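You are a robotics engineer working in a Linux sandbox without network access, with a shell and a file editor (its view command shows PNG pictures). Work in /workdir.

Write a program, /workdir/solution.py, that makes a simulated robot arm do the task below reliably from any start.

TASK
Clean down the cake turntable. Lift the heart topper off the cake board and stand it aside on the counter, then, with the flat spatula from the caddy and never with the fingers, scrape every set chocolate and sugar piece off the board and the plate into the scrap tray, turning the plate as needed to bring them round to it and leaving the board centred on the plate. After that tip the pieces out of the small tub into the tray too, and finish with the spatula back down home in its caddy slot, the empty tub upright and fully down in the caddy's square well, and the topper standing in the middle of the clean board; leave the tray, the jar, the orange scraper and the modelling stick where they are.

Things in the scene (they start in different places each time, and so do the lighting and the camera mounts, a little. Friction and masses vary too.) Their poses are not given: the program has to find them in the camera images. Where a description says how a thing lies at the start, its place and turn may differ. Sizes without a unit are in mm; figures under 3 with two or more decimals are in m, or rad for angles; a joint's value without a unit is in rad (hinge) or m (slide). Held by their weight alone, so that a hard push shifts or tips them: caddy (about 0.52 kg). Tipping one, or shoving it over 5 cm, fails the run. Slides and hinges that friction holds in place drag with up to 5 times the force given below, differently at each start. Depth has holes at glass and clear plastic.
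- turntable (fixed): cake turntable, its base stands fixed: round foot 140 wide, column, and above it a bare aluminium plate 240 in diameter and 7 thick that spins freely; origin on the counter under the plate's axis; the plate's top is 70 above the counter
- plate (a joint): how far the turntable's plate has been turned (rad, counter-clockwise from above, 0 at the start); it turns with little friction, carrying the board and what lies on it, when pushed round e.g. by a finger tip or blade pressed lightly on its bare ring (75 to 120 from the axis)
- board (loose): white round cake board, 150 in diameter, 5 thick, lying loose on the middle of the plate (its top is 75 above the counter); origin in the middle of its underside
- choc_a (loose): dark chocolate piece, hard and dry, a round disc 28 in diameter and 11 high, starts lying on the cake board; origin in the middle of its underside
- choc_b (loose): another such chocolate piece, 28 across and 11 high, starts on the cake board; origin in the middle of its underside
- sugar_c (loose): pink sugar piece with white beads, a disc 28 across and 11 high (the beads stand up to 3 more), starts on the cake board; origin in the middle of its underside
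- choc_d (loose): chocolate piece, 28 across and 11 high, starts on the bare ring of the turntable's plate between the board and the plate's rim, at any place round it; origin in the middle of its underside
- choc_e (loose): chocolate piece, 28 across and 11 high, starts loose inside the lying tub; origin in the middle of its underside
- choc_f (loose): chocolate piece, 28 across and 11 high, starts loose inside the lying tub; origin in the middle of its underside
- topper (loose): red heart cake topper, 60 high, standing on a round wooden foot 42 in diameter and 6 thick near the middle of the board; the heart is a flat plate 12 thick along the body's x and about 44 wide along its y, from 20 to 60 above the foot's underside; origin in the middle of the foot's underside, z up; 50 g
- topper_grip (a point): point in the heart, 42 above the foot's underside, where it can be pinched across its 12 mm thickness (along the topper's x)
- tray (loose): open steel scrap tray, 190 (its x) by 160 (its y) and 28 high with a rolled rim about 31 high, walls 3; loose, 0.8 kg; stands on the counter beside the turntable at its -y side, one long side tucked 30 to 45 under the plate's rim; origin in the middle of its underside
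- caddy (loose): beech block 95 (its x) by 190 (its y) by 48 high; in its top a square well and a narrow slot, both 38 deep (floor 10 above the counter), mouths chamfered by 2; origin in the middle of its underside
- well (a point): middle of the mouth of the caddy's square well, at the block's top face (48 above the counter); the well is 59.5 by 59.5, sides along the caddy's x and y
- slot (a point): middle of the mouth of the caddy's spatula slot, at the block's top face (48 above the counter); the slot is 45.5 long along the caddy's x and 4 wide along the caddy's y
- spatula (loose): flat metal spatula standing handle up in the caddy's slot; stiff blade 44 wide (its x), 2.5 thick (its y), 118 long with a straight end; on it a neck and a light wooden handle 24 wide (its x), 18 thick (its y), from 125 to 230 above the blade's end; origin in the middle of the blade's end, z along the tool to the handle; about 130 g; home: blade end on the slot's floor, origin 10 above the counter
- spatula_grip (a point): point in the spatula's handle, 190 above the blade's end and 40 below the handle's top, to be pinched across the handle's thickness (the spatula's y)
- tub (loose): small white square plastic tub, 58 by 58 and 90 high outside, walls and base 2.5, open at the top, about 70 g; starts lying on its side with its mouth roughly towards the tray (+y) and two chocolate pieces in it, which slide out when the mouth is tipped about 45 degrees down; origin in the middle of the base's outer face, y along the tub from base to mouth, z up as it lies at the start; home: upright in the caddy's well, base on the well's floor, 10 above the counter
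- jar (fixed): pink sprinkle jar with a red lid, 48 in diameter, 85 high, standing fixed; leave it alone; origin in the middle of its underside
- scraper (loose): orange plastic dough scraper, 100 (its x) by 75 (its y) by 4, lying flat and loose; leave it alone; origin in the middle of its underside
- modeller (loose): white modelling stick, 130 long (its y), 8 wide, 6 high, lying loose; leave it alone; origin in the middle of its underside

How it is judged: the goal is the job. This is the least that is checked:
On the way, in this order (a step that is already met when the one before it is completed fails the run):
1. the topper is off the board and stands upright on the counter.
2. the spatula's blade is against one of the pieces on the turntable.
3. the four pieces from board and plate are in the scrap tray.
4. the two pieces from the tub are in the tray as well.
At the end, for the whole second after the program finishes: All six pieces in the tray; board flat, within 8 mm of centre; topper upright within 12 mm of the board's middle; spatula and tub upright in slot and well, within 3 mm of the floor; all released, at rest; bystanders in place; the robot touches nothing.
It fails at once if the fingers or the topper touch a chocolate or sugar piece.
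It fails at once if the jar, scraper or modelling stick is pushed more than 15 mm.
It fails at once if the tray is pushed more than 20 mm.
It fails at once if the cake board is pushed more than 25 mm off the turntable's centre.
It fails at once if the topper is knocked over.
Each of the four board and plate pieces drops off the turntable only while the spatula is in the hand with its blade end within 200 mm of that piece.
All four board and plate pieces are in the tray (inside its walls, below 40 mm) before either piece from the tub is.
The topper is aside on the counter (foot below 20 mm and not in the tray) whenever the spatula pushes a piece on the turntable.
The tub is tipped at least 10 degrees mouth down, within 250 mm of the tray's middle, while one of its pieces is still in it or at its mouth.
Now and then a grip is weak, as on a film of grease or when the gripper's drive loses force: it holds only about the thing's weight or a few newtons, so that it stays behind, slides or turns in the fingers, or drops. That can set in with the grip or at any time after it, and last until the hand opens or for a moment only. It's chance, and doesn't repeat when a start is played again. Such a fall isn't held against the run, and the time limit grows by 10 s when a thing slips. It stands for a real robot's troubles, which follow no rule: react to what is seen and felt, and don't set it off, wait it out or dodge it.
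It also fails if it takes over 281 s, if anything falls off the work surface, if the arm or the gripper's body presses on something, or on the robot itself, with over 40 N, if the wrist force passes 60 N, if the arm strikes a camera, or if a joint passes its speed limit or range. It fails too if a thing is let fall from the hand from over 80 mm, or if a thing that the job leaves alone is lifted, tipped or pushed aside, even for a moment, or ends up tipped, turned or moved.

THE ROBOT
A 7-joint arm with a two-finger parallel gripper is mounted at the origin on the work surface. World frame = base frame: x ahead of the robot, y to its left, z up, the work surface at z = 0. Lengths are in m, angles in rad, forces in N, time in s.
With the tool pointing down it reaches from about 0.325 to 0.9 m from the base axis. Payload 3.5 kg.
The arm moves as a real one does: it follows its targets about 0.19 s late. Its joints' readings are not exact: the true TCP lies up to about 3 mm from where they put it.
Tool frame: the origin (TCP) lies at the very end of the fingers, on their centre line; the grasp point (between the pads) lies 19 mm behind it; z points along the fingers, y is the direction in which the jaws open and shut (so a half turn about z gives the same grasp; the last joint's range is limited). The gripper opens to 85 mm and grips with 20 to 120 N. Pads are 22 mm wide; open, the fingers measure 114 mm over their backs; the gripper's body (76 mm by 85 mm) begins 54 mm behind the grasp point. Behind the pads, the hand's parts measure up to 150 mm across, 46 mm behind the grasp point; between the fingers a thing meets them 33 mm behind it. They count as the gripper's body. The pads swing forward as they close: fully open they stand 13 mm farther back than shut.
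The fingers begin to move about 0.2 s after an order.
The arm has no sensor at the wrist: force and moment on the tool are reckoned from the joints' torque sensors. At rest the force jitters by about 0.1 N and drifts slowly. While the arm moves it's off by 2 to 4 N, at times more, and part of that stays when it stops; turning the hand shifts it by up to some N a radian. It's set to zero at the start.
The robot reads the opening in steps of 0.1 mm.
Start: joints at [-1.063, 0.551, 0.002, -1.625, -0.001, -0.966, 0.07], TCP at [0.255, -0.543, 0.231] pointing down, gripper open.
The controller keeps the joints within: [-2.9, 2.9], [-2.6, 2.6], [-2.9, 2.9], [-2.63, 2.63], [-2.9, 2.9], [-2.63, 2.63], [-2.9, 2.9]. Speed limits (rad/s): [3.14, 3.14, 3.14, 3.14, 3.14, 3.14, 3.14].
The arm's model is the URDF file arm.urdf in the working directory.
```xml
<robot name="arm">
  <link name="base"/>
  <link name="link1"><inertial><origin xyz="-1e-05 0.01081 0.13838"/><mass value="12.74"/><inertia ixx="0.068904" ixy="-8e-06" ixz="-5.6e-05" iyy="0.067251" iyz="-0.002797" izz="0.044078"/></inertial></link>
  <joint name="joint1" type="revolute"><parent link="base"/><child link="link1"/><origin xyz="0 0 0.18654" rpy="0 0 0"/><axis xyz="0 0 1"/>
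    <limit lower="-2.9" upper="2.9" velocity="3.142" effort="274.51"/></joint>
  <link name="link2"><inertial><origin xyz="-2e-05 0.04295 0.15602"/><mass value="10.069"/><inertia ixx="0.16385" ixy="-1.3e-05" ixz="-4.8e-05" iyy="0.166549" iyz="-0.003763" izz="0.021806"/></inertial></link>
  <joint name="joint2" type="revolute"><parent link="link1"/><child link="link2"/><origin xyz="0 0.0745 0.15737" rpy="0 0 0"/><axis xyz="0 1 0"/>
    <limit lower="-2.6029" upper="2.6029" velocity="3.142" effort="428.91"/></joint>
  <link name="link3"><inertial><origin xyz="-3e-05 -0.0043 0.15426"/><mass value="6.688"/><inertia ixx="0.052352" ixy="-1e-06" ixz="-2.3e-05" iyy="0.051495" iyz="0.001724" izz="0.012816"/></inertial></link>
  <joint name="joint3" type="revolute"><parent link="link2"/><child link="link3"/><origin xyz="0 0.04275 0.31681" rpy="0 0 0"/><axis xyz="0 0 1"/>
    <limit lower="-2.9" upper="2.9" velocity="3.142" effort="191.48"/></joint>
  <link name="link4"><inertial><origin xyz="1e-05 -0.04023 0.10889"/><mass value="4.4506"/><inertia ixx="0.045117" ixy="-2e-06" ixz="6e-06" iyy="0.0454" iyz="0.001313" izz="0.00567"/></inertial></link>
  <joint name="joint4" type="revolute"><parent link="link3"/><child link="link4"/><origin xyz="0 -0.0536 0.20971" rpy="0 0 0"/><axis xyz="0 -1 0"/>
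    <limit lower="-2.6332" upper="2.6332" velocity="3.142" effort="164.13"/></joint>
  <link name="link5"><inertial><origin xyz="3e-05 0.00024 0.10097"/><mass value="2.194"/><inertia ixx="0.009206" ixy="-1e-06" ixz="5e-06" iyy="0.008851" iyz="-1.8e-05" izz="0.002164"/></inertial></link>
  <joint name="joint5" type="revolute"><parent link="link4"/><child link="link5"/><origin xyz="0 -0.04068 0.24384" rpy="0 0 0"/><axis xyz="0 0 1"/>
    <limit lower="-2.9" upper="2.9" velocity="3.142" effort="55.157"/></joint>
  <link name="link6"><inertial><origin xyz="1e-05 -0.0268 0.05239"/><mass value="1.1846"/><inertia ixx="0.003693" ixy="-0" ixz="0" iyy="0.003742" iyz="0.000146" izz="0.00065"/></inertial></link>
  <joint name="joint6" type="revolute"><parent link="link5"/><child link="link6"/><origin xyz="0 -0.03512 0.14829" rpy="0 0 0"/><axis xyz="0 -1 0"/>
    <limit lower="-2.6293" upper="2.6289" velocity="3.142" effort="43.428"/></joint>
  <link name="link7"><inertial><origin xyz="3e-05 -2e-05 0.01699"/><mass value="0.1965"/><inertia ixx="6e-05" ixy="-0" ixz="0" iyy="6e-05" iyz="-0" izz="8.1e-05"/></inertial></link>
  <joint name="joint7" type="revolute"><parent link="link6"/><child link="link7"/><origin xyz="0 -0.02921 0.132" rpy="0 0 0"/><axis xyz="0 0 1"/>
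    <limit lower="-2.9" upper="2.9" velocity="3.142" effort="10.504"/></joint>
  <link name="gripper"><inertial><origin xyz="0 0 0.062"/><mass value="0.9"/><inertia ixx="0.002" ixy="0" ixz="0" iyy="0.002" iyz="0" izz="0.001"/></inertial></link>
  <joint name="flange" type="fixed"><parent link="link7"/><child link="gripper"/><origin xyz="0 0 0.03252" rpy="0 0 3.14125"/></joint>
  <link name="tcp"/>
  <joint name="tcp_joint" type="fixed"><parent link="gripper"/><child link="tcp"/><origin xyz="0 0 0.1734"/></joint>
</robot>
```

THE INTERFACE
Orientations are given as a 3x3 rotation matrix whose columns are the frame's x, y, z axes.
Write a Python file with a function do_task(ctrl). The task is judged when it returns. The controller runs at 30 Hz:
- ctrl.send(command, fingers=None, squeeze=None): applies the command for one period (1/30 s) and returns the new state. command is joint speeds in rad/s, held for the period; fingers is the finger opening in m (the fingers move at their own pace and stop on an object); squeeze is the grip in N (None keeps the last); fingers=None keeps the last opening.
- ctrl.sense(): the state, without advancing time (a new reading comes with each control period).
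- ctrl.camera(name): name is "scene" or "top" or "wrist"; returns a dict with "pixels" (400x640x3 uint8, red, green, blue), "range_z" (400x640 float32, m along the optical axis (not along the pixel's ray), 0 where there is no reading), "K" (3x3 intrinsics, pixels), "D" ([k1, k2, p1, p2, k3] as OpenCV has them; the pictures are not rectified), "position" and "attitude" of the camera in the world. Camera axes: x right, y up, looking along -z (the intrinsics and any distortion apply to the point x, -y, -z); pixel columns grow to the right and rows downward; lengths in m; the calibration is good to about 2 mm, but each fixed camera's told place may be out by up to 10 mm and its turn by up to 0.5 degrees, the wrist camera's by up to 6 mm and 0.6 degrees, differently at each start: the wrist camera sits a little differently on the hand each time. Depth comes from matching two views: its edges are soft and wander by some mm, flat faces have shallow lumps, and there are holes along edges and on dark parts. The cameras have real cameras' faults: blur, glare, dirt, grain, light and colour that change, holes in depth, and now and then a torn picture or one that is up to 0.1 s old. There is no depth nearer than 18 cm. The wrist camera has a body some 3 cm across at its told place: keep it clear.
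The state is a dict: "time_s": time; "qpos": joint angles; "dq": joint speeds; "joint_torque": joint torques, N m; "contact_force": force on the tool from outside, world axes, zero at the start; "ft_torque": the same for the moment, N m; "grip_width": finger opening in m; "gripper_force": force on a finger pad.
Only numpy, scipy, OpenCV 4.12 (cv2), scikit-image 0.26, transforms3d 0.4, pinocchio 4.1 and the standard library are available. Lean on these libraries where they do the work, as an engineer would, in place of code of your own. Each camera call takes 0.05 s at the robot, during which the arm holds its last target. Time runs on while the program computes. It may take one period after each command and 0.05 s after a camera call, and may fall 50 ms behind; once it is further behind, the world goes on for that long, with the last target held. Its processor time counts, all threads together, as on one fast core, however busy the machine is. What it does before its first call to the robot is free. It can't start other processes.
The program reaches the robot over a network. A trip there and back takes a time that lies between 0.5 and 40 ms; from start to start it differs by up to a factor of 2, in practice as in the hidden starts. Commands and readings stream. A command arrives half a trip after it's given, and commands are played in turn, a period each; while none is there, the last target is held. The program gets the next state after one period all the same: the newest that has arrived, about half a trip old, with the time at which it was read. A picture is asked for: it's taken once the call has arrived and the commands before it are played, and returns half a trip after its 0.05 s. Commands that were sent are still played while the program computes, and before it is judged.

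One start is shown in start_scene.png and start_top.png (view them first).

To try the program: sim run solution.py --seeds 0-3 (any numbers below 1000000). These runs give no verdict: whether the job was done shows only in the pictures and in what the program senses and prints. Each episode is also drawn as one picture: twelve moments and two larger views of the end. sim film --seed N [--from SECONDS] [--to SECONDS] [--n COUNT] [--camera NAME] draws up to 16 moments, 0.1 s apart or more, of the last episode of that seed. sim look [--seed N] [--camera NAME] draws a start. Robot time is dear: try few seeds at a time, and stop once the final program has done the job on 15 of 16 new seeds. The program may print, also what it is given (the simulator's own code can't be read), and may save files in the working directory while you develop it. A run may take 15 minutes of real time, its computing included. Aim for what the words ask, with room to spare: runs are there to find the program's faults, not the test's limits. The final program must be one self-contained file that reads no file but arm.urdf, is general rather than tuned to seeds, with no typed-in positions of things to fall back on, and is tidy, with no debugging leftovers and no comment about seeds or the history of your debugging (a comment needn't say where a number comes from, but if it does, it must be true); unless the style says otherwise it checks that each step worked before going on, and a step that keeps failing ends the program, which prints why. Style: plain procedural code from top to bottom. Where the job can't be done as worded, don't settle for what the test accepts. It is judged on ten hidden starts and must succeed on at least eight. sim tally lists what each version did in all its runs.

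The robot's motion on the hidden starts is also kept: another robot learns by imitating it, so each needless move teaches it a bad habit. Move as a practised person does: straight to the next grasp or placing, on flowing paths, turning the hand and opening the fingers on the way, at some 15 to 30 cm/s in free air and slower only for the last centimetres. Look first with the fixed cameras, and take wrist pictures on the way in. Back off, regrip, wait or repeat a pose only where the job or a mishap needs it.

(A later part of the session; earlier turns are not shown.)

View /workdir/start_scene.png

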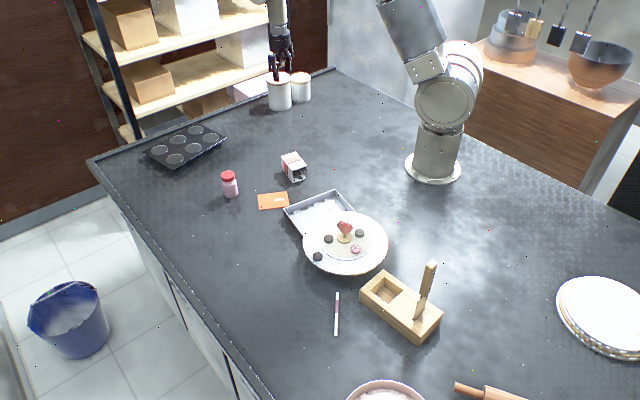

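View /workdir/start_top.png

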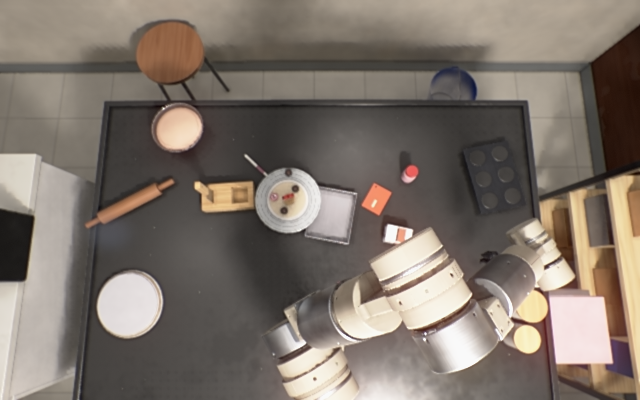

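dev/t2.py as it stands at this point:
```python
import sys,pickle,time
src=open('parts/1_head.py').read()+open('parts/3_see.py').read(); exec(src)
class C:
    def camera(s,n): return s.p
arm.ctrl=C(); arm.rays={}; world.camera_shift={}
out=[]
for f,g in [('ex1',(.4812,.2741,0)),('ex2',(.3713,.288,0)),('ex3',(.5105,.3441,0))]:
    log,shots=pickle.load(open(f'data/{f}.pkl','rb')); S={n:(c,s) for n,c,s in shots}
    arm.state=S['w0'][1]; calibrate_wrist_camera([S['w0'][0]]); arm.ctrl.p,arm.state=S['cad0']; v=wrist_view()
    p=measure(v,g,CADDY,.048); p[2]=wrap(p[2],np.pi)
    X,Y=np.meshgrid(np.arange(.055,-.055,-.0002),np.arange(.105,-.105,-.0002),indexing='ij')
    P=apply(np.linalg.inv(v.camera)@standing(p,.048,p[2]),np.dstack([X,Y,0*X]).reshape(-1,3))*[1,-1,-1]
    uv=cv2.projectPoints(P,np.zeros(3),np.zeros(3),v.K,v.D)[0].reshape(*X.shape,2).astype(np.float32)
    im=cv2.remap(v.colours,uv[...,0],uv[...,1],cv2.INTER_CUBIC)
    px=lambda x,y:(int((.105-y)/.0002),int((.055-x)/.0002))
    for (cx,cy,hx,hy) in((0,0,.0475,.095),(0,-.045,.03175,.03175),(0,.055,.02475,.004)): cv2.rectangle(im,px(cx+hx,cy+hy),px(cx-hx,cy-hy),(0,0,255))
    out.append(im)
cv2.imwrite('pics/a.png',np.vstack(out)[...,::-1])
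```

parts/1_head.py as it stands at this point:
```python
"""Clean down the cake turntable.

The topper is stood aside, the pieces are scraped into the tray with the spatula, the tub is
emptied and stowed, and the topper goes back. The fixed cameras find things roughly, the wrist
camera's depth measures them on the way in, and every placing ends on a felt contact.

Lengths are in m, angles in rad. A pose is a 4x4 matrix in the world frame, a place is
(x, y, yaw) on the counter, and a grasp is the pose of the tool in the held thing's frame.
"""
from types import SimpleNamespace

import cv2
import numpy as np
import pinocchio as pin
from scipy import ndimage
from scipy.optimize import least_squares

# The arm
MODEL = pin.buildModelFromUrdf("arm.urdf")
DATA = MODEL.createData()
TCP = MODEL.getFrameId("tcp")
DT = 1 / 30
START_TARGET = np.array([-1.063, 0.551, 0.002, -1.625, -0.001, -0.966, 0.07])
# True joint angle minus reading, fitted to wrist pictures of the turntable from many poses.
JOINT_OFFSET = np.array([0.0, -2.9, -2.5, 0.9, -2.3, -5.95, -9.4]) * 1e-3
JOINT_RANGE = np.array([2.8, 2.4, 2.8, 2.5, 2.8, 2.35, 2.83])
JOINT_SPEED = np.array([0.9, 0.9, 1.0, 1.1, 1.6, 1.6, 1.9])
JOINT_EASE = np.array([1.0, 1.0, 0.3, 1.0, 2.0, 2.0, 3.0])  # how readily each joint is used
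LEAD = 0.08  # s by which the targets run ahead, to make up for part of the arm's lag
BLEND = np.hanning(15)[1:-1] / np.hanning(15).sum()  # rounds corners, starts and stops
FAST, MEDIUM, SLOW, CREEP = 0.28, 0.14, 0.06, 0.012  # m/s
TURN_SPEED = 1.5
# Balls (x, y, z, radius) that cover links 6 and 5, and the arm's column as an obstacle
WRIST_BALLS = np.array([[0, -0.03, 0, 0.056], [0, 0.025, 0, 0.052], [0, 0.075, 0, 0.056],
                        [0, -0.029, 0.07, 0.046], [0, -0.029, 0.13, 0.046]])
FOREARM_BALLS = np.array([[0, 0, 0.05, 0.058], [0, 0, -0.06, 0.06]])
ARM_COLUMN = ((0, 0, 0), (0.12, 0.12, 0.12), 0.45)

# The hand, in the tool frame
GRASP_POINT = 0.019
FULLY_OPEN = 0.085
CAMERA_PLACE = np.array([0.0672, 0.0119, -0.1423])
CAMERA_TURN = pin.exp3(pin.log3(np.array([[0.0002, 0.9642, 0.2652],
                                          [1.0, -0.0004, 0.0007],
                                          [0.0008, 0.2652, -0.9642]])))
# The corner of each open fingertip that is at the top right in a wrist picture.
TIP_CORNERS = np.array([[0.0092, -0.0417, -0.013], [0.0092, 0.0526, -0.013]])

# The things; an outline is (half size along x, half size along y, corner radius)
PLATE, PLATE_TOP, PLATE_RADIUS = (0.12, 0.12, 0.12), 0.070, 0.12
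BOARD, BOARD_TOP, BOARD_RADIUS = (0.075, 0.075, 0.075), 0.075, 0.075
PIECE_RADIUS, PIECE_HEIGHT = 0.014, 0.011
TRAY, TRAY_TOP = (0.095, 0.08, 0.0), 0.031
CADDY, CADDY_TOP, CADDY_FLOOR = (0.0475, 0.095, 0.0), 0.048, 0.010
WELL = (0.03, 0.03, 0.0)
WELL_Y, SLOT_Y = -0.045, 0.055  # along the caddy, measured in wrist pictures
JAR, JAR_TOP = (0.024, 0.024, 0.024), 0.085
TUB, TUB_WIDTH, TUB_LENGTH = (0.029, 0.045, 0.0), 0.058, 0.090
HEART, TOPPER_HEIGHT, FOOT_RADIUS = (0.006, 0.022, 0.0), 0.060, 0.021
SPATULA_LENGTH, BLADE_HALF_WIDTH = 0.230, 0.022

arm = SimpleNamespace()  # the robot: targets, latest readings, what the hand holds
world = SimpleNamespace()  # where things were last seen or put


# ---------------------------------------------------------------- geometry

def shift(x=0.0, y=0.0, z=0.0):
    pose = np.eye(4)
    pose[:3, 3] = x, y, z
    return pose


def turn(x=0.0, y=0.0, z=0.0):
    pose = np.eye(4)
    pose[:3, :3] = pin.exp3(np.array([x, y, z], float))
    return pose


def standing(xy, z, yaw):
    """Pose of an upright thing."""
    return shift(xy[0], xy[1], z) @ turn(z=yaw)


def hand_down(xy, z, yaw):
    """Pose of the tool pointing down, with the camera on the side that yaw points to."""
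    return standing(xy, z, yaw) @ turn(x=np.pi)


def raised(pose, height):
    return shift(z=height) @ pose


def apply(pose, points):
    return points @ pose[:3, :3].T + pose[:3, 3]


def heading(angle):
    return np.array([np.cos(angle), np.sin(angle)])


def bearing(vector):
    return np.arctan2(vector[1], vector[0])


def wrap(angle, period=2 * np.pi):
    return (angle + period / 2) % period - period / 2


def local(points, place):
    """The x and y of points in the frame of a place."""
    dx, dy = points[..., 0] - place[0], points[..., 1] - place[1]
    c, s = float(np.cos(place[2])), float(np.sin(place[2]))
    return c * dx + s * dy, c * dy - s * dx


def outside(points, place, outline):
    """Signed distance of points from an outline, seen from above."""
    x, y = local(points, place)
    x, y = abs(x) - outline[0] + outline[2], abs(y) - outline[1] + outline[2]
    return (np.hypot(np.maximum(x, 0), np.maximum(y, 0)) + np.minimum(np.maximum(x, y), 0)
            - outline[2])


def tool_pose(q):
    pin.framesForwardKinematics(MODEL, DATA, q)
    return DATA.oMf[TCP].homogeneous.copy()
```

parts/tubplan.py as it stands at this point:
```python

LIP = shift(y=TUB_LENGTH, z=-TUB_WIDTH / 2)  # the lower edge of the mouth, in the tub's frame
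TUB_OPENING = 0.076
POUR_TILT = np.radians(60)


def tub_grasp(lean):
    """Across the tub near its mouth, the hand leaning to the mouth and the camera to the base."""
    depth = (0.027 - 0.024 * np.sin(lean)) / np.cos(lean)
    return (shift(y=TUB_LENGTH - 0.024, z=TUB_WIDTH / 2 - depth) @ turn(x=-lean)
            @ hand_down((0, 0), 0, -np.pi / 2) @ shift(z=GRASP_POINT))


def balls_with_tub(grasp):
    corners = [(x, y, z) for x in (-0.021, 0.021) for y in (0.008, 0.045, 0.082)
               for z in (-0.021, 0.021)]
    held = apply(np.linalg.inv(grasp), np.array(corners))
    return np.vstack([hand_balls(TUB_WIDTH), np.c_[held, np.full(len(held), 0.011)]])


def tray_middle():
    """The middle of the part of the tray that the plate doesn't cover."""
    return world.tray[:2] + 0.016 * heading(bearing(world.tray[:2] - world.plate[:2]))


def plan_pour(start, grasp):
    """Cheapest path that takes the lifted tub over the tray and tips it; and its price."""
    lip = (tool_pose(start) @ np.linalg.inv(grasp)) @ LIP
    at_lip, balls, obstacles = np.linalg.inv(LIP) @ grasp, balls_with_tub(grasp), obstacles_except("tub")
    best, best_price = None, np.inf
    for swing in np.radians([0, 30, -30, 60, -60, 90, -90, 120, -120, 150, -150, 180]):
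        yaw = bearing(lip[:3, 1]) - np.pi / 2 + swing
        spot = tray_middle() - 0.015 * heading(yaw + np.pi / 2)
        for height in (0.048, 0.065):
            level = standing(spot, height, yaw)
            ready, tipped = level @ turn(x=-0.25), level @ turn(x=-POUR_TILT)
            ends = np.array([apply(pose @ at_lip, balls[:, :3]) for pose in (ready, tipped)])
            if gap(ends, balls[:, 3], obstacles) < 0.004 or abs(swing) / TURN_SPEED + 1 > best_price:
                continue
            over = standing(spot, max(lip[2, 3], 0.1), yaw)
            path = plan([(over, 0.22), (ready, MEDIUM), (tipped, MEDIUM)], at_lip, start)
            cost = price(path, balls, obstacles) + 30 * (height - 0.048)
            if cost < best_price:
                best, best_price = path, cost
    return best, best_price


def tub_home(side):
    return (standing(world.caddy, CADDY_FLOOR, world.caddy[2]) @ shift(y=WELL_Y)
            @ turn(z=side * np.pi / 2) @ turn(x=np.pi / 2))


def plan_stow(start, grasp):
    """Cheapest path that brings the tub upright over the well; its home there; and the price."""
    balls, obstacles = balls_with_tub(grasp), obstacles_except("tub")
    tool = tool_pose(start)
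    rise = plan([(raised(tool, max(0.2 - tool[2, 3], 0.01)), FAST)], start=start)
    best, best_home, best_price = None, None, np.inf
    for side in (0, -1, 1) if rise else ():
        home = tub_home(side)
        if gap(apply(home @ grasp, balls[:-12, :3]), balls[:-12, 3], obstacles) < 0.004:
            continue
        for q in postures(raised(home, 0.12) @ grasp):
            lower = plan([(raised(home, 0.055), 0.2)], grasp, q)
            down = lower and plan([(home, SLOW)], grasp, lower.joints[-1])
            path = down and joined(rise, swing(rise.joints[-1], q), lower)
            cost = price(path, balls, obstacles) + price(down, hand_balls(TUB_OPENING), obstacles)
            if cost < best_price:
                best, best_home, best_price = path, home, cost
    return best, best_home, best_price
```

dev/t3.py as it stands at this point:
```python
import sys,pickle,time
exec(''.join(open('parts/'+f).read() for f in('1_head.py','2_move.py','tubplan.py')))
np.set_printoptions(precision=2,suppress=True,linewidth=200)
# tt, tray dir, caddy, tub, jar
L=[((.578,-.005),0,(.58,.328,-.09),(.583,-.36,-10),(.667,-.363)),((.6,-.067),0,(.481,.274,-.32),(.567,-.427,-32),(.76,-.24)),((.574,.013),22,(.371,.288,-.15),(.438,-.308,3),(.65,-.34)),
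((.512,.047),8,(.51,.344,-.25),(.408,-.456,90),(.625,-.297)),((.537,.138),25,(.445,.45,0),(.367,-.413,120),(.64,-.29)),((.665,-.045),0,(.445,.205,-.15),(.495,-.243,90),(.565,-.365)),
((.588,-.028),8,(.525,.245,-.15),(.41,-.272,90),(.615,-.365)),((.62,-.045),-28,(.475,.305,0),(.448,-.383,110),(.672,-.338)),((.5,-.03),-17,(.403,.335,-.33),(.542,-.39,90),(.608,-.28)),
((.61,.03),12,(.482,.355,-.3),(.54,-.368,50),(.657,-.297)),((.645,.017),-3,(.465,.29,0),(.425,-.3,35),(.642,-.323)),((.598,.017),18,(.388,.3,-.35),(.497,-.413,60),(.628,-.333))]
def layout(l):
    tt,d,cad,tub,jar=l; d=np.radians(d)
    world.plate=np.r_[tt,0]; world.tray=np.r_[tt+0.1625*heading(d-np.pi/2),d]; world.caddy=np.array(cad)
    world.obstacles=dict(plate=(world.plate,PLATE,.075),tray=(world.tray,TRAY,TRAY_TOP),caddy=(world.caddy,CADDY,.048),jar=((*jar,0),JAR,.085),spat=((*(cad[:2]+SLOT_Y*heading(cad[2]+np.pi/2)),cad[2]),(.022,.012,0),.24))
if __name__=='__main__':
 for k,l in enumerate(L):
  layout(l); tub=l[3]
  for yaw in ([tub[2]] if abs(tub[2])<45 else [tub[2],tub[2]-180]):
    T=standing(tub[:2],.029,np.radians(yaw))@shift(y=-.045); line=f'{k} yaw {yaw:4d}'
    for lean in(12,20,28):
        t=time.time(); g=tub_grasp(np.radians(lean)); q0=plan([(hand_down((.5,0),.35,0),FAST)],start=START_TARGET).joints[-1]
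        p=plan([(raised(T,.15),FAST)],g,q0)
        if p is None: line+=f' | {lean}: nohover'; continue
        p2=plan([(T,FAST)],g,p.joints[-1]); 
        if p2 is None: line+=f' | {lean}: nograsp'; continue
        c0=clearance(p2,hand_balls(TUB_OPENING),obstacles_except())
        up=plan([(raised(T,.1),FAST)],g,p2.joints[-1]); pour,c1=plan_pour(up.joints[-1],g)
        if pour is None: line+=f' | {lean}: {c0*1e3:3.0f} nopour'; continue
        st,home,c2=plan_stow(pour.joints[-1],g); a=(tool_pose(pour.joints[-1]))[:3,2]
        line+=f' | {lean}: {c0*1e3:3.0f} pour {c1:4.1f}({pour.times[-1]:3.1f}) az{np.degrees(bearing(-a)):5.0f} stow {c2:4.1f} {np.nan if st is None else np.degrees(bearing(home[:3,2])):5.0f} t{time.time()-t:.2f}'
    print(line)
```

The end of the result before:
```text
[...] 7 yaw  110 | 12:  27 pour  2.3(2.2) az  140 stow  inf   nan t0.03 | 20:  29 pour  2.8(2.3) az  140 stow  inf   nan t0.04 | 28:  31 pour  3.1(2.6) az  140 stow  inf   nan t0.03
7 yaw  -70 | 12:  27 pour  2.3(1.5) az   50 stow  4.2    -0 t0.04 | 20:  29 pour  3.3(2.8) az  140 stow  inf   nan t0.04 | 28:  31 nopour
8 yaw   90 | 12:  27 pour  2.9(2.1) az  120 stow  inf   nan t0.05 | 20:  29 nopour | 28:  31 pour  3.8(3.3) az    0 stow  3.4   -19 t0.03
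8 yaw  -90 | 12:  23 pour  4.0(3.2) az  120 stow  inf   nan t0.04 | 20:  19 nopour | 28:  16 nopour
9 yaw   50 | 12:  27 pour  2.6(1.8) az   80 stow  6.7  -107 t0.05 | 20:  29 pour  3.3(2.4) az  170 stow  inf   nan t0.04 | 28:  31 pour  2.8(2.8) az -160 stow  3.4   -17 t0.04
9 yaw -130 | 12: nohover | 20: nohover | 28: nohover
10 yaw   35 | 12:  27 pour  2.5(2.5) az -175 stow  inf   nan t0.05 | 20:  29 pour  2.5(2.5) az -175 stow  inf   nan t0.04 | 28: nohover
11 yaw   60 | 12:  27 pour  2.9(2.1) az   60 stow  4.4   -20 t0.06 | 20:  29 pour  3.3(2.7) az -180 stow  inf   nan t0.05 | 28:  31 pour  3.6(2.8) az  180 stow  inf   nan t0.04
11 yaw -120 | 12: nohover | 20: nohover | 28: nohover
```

```bash
cd /workdir; cat > dev/t6.py <<'E'
from t3 import *
import t3
tr=t3.track
def spy(q,p,s):
    r=tr(q,p,s); spy.last=(q,r); return r
t3.track=spy
for k,yaw,lean in((2,3,20),(6,90,28),(5,-90,12),(9,-130,12),(10,35,28),(6,-90,20)):
    layout(L[k]); T=standing(L[k][3][:2],.029,np.radians(yaw))@shift(y=-.045); g=tub_grasp(np.radians(lean)); q0=plan([(hand_down((.5,0),.35,0),FAST)],start=START_TARGET).joints[-1]
    p=plan([(raised(T,.15),FAST),(T,FAST)],g,q0); print(k,q0,p is None,*spy.last)
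E
python3 dev/t6.py
```

```text
2 [-0.02  0.24  0.13 -1.76 -0.03 -1.14  0.12] True [-0.16  0.82 -0.39 -2.2  -1.52 -0.03  2.63] [-0.25  0.83 -0.37 -2.19 -2.11 -0.03  3.14]
6 [-0.02  0.24  0.13 -1.76 -0.03 -1.14  0.12] True [-0.98  0.73  0.02 -2.24  1.87 -0.4  -2.8 ] [-0.98  0.78  0.01 -2.24  1.95 -0.43 -2.9 ]
5 [-0.02  0.24  0.13 -1.76 -0.03 -1.14  0.12] True [-0.4   0.62  0.09 -1.57 -0.05 -1.14 -2.75] [-0.4   0.63  0.09 -1.58 -0.06 -1.14 -2.84]
9 [-0.02  0.24  0.13 -1.76 -0.03 -1.14  0.12] True [-0.39  0.8  -0.02 -1.27  0.02 -1.29  2.83] [-0.42  0.82 -0.03 -1.26  0.02 -1.29  2.9 ]
10 [-0.02  0.24  0.13 -1.76 -0.03 -1.14  0.12] True [-0.15  0.38 -0.3  -2.37 -1.25 -0.08  1.64] None
6 [-0.02  0.24  0.13 -1.76 -0.03 -1.14  0.12] True [-0.37  0.79 -0.04 -1.74 -0.13 -0.94  2.83] [-0.37  0.81 -0.04 -1.74 -0.13 -0.92  2.83]
```

```bash
cd /workdir; python3 - <<'E'
s=open('parts/1_head.py').read()
s=s.replace("[2.8, 2.4, 2.8, 2.5, 2.8, 2.35, 2.83]","[2.8, 2.4, 2.8, 2.55, 2.8, 2.35, 2.83]").replace("[1.0, 1.0, 0.3, 1.0, 2.0, 2.0, 3.0]","[1.0, 1.0, 0.5, 1.0, 0.4, 2.0, 2.0]")
open('parts/1_head.py','w').write(s)
s=open('parts/tubplan.py').read()
s=s.replace('''def tub_grasp(lean):
    """Across the tub near its mouth, the hand leaning to the mouth and the camera to the base."""''','''def tub_grasp(lean, camera_side):
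    """Across the tub near its mouth, the hand leaning to the mouth; camera_side 1 is the mouth's."""''').replace("0, -np.pi / 2) @ shift(z=GRASP","0, camera_side * np.pi / 2) @ shift(z=GRASP")
s=s.replace('''    tool = tool_pose(start)
    rise = plan([(raised(tool, max(0.2 - tool[2, 3], 0.01)), FAST)], start=start)
''','''    tub = tool_pose(start) @ np.linalg.inv(grasp)
    righted = tub @ turn(x=0.5 * max(-tub[2, 1], 0))
    rise = plan([(raised(righted, max(0.2 - tub[2, 3], 0.01)), FAST)], grasp, start)
''')
open('parts/tubplan.py','w').write(s)
s=open('dev/t3.py').read()
s=s.replace("for lean in(12,20,28):","for lean,cs in[(a,b) for b in(-1,1) for a in(8,15,24)]:").replace("radians(lean))","radians(lean),cs)").replace("line+=f' | {lean}: {c0*1e3:3.0f} pour {c1:4.1f}({pour.times[-1]:3.1f}) az{np.degrees(bearing(-a)):5.0f} stow {c2:4.1f} {np.nan if st is None else np.degrees(bearing(home[:3,2])):5.0f} t{time.time()-t:.2f}'","line+=f' |{c0*1e3:3.0f} {p.times[-1]:3.1f} {c1:3.1f}@{np.degrees(bearing(-a)):4.0f} {c2:3.1f}@{np.nan if st is None else np.degrees(bearing(home[:3,2])):4.0f}'")
s=s.replace("f' | {lean}: nohover'","' |'+'nohover'.ljust(25)").replace("f' | {lean}: nograsp'","' |'+'nograsp'.ljust(25)").replace("f' | {lean}: {c0*1e3:3.0f} nopour'","' |'+'nopour'.ljust(25)").replace("f'{k} yaw","f'{k:2d} yaw")
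open('dev/t3.py','w').write(s)
E
python3 dev/t3.py
```

```text
 0 yaw  -10 | -7 1.6 1.9@  50 inf@ nan | -3 1.6 2.2@  20 3.3@ 175 |  2 1.5 2.7@-160 inf@ nan | -7 1.7 2.2@  20 3.3@ 175 | -3 1.6 2.2@  20 3.8@ 175 |  2 1.6 5.4@-160 3.7@ -95
 1 yaw  -32 | 25 1.8 1.9@  58 inf@ nan | 28 1.8 2.6@  28 inf@ nan | 30 1.8 3.3@ 178 inf@ nan | 25 1.8 3.1@  28 inf@ nan | 28 1.8 3.2@  28 inf@ nan | 30 1.8 4.7@-152 3.8@ -18
 2 yaw    3 | 25 1.5 2.2@  33 inf@ nan | 28 1.5 2.7@  33 6.7@  -9 | 30 1.4 3.0@-147 inf@ nan | 25 1.4 2.2@  33 7.0@  -9 | 28 1.4 2.7@  33 5.9@  -9 |nopour                   
 3 yaw   90 | 25 1.8 2.9@  60 inf@ nan | 28 1.8 3.2@  30 3.1@ 166 | 30 1.8 3.6@-150 4.1@ -14 | 25 2.1 3.2@  -0 3.2@ -14 | 28 2.1 3.2@  -0 3.2@ -14 | 30 2.1 3.8@-150 3.4@ -14
 3 yaw  -90 | 25 2.1 2.8@  60 inf@ nan | 28 2.1 2.8@  30 3.1@ 166 | 30 2.1 4.0@  30 4.3@ 166 | 25 1.8 2.6@  -0 3.2@ -14 | 28 1.8 2.7@  -0 3.2@ -14 | 30 1.7 4.0@  30 4.3@ -14
 4 yaw  120 | 25 1.6 3.4@  30 inf@ nan | 28 1.6 4.0@  30 6.4@-180 | 30 1.6 4.5@-150 5.0@  -0 | 25 1.7 3.4@  30 3.3@  -0 | 28 1.7 4.3@-150 4.1@  -0 | 30 1.8 5.1@-150 3.8@ -90
 4 yaw  -60 | 25 1.9 3.1@  60 inf@ nan | 28 1.9 3.2@-150 inf@ nan | 30 1.8 4.4@-150 inf@ nan | 25 1.7 3.0@  30 3.3@  -0 | 28 1.7 4.0@-180 3.4@-180 | 30 1.7 5.6@-120 5.3@  -0
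 5 yaw   90 | 25 1.1 2.3@-180 inf@ nan | 28 1.1 2.3@-180 inf@ nan | 30 1.1 2.6@-180 inf@ nan | 25 2.1 2.4@ 180 5.7@ -99 | 28 2.1 2.6@ 180 3.6@ -99 | 30 2.1 3.7@ 180 3.8@ -99
 5 yaw  -90 | 25 2.1 2.0@  60 inf@ nan |nohover                   |nohover                   | 25 1.1 3.6@ 180 5.6@ -99 | 28 1.1 3.7@ 180 3.6@ -99 | 30 1.0 4.5@ 180 3.7@ -99
 6 yaw   90 | 25 1.2 2.5@-180 inf@ nan | 28 1.2 2.7@-180 inf@ nan | 30 1.3 6.4@  30 6.0@ 171 | 25 2.1 2.7@ 180 inf@ nan | 28 2.1 3.2@-150 3.7@  -9 |nograsp                  
 6 yaw  -90 | 25 2.1 2.0@  60 inf@ nan | 28 2.1 2.2@  30 4.2@  -9 |nograsp                   | 25 1.2 2.2@  30 6.0@  -9 | 28 1.2 2.2@  30 3.7@  -9 | 30 1.2 3.5@-150 3.5@  -9
 7 yaw  110 | 25 1.5 2.3@ 140 inf@ nan | 28 1.5 2.7@ 140 inf@ nan | 30 1.4 3.1@ 140 inf@ nan | 25 1.9 3.1@ -10 3.5@  -0 | 28 1.9 5.6@ 140 4.2@-180 |nopour                   
 7 yaw  -70 | 25 1.9 2.0@  50 inf@ nan | 28 1.9 3.3@ 170 inf@ nan | 30 1.9 3.3@ 170 inf@ nan | 25 1.6 2.1@ -10 3.5@  -0 | 28 1.5 3.6@ 140 4.2@-180 |nopour                   
 8 yaw   90 | 25 1.5 2.8@  60 inf@ nan | 28 1.5 3.4@  -0 inf@ nan | 30 1.5 3.6@  -0 4.2@ 161 | 25 2.1 3.2@   0 3.5@ -19 | 28 2.1 3.5@   0 3.4@ -19 | 30 2.1 3.4@   0 3.4@ -19
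 8 yaw  -90 | 25 2.1 2.4@  30 inf@ nan | 21 2.1 3.7@  30 6.4@ 161 |nopour                    | 25 1.5 2.2@   0 3.5@ -19 | 21 1.5 2.5@   0 3.4@ -19 | 18 1.5 2.5@   0 3.4@ -19
 9 yaw   50 | 25 1.6 2.3@  80 inf@ nan | 28 1.5 2.5@-160 inf@ nan | 30 1.5 2.4@-160 inf@ nan | 25 1.7 2.4@  50 inf@ nan | 28 1.7 3.7@  50 5.3@ -17 | 30 1.7 4.3@ 170 4.7@ 163
 9 yaw -130 |nohover                   |nohover                   |nohover                   | 25 1.4 2.5@  50 inf@ nan | 28 1.4 3.3@-160 4.0@ -17 | 30 1.3 4.0@-160 4.2@ -17
10 yaw   35 | 25 1.4 2.4@  65 inf@ nan | 28 1.4 2.5@-175 inf@ nan | 30 1.4 2.5@-175 inf@ nan | 25 1.5 2.6@  35 4.0@  -0 | 28 1.5 3.2@ 155 3.4@-180 |nopour                   
11 yaw   60 | 25 1.7 2.6@  60 inf@ nan | 28 1.7 3.0@-150 inf@ nan | 30 1.7 3.0@-150 inf@ nan |nohover                   | 28 2.4 3.2@-150 4.1@ -20 | 30 2.0 5.6@-150 3.6@ -20
11 yaw -120 |nohover                   |nohover                   |nohover                   | 25 1.5 3.1@  30 inf@ nan | 28 1.5 3.2@-150 4.0@ -20 | 30 1.5 3.6@-150 3.7@ -20
```

```bash
cd /workdir; python3 - <<'E'
s=open('parts/tubplan.py').read()
s=s.replace('''    depth = (0.027 - 0.024 * np.sin(lean)) / np.cos(lean)
    return (shift(y=TUB_LENGTH - 0.024, z=TUB_WIDTH / 2 - depth)''','''    return (shift(y=TUB_LENGTH - 0.022, z=TUB_WIDTH / 2 - 0.014)''').replace("TUB_OPENING = 0.076","TUB_OPENING = 0.072")
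s=s[:s.index("def plan_stow")]+'''def plan_stow(start, grasp):
    """Cheapest path that brings the tub upright over the well; its home there; and the price."""
    balls, obstacles = balls_with_tub(grasp), obstacles_except("tub")
    tub = tool_pose(start) @ np.linalg.inv(grasp)
    righted = tub @ turn(x=0.5 * max(-tub[2, 1], 0))
    best, best_home, best_price = None, None, np.inf
    for height in (0.12, 0.19, 0.26):
        rise = plan([(raised(righted, max(height + 0.08 - tub[2, 3], 0.01)), FAST)], grasp, start)
        for side in (0, -1, 1) if rise else ():
            home = tub_home(side)
            hand = hand_balls(TUB_OPENING)
            if gap(apply(home @ grasp, hand[:, :3]), hand[:, 3], obstacles) < 0.004:
                continue
            for q in postures(raised(home, height) @ grasp):
                lower = plan([(raised(home, 0.055), 0.2)], grasp, q)
                down = lower and plan([(home, SLOW)], grasp, lower.joints[-1])
                path = down and joined(rise, swing(rise.joints[-1], q), lower)
                cost = price(path, balls, obstacles) + price(down, hand, obstacles)
                if cost < best_price:
                    best, best_home, best_price = path, home, cost
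        if best and best_price < best.times[-1] + 1.5:
            break
    return best, best_home, best_price
'''
open('parts/tubplan.py','w').write(s)
s=open('dev/t3.py').read()
s=s.replace("for b in(-1,1) for a in(8,15,24)","for b in(1,-1) for a in(8,15,24)")
open('dev/t3.py','w').write(s)
E
time python3 dev/t3.py
```

```text
 0 yaw  -10 |  1 1.6 1.8@  20 3.3@ 175 |  3 1.6 2.2@  20 3.7@ 175 |  6 1.6 5.4@-160 3.8@ -95 |  1 1.6 1.8@  20 inf@ nan |  3 1.6 2.2@  20 3.3@ 175 |  6 1.5 2.7@-160 4.9@ 175
 1 yaw  -32 | 34 1.8 2.9@  28 4.4@ -18 | 34 1.8 3.2@  28 4.9@ -18 | 34 1.8 4.7@-152 3.6@ -18 | 34 1.8 1.9@  58 inf@ nan | 34 1.8 2.1@  28 3.8@ 162 | 34 1.7 2.8@ 178 4.7@-108
 2 yaw    3 | 34 1.4 2.2@  33 3.9@  -9 | 34 1.4 4.4@-147 4.0@  -9 |nopour                    | 34 1.5 2.2@  33 inf@ nan | 34 1.4 2.8@-147 4.6@ -99 | 34 1.4 3.0@-147 4.7@ -99
 3 yaw   90 | 34 2.1 3.3@  -0 3.2@ -14 | 34 2.1 3.3@  -0 3.2@ -14 | 34 2.1 3.8@-150 3.4@ -14 | 34 1.8 2.9@  60 inf@ nan | 34 1.8 3.2@  30 3.2@ 166 | 34 1.8 3.6@-150 4.1@ -14
 3 yaw  -90 | 34 1.8 2.7@  -0 3.2@ -14 | 34 1.7 2.7@  -0 3.2@ -14 | 34 1.7 3.7@  30 4.1@ -14 | 34 2.1 2.7@  30 inf@ nan | 34 2.1 2.8@  30 3.1@ 166 | 34 2.1 3.7@  30 3.7@ 166
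 4 yaw  120 | 34 1.7 3.5@  30 3.9@-180 | 34 1.7 4.3@-150 4.1@  -0 | 34 1.8 5.2@-150 3.8@ -90 | 34 1.6 3.5@  30 inf@ nan | 34 1.6 4.2@-150 inf@ nan | 34 1.6 4.5@-150 4.2@  -0
 4 yaw  -60 | 34 1.7 3.1@  30 3.9@-180 | 34 1.7 3.8@  60 4.3@  -0 | 34 1.7 4.8@-150 3.8@ -90 | 34 1.9 3.2@  60 inf@ nan | 34 1.9 3.2@-150 4.6@  -0 | 34 1.8 4.4@-150 4.6@-180
 5 yaw   90 | 34 2.1 2.4@ 180 3.9@ -99 | 34 2.1 2.6@ 180 3.5@ -99 | 34 2.1 3.7@-150 3.5@  -9 | 34 1.1 2.3@-180 inf@ nan | 34 1.0 2.3@-180 4.0@ -99 | 34 1.1 2.6@-180 4.2@ -99
 5 yaw  -90 | 34 1.1 3.6@ 150 4.0@ -99 | 34 1.0 3.7@ 180 3.5@ -99 | 31 1.0 4.5@-150 3.6@  -9 | 34 2.1 2.0@  60 inf@ nan |nohover                   |nohover                  
 6 yaw   90 | 34 2.1 2.7@ 180 inf@ nan | 34 2.1 2.7@-150 3.7@  -9 |nograsp                   | 34 1.2 2.5@-180 inf@ nan | 34 1.2 2.8@-150 3.6@  -9 | 34 1.3 6.3@  30 3.8@ 171
 6 yaw  -90 | 34 1.2 2.1@  30 4.4@ 171 | 34 1.2 2.3@  30 3.6@  -9 | 34 1.1 3.5@-150 3.5@  -9 | 34 2.1 2.0@  60 inf@ nan | 34 2.1 2.3@  30 3.6@  -9 |nograsp                  
 7 yaw  110 | 34 1.9 3.0@ -10 3.4@  -0 | 34 1.9 5.2@ 140 3.8@-180 |nopour                    | 34 1.5 2.3@ 140 inf@ nan | 34 1.5 2.3@ 140 4.4@-180 | 34 1.4 3.1@ 140 4.6@-180
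 7 yaw  -70 | 34 1.5 2.0@ -10 3.4@  -0 | 34 1.5 3.2@ 140 3.8@-180 |nopour                    | 34 1.9 2.0@  50 inf@ nan | 34 1.9 2.9@  50 3.7@-180 | 34 1.9 3.3@ 170 inf@ nan
 8 yaw   90 | 34 2.1 3.1@   0 3.4@ -19 | 34 2.1 3.5@   0 3.4@ -19 | 34 2.1 3.5@   0 3.4@ -19 | 34 1.5 2.8@  60 inf@ nan | 34 1.5 3.5@ 120 4.5@ 161 | 34 1.5 3.6@  -0 3.8@ 161
 8 yaw  -90 | 27 1.5 2.1@   0 3.4@ -19 | 23 1.5 2.5@   0 3.4@ -19 | 19 1.5 2.5@   0 3.4@ -19 | 27 2.1 2.4@  30 inf@ nan | 23 2.1 3.2@  30 4.3@ 161 |nopour                   
 9 yaw   50 | 34 1.7 2.4@  50 3.8@ -17 | 34 1.7 3.1@  50 4.3@ -17 | 34 1.7 4.0@ 170 4.0@ 163 | 34 1.5 2.4@  80 inf@ nan | 34 1.5 2.6@-160 4.9@ -17 | 34 1.5 2.4@-160 4.8@-107
 9 yaw -130 | 34 1.4 2.5@  50 3.8@ -17 | 34 1.4 3.2@  50 4.3@ -17 | 34 1.3 4.1@-160 4.1@ -17 |nohover                   |nohover                   |nohover                  
10 yaw   35 | 34 1.5 2.6@  35 4.4@  -0 | 34 1.5 3.2@ 155 3.4@-180 |nopour                    | 34 1.4 2.4@  65 inf@ nan | 34 1.4 2.5@-175 3.9@ -90 | 34 1.4 2.5@-175 4.5@ -90
11 yaw   60 |nohover                   | 34 2.4 3.2@-150 4.1@ -20 | 34 2.4 3.6@-150 3.7@ -20 | 34 1.7 2.6@  60 inf@ nan | 34 1.7 3.1@-150 4.3@-110 | 34 1.6 3.0@-150 4.5@ -20
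11 yaw -120 | 34 1.5 3.2@-150 5.7@ 160 | 34 1.5 3.2@-150 4.0@ -20 | 34 1.5 3.6@-150 3.7@ -20 |nohover                   |nohover                   |nohover                  

real	0m5.911s
user	0m6.400s
sys	0m0.106s
```

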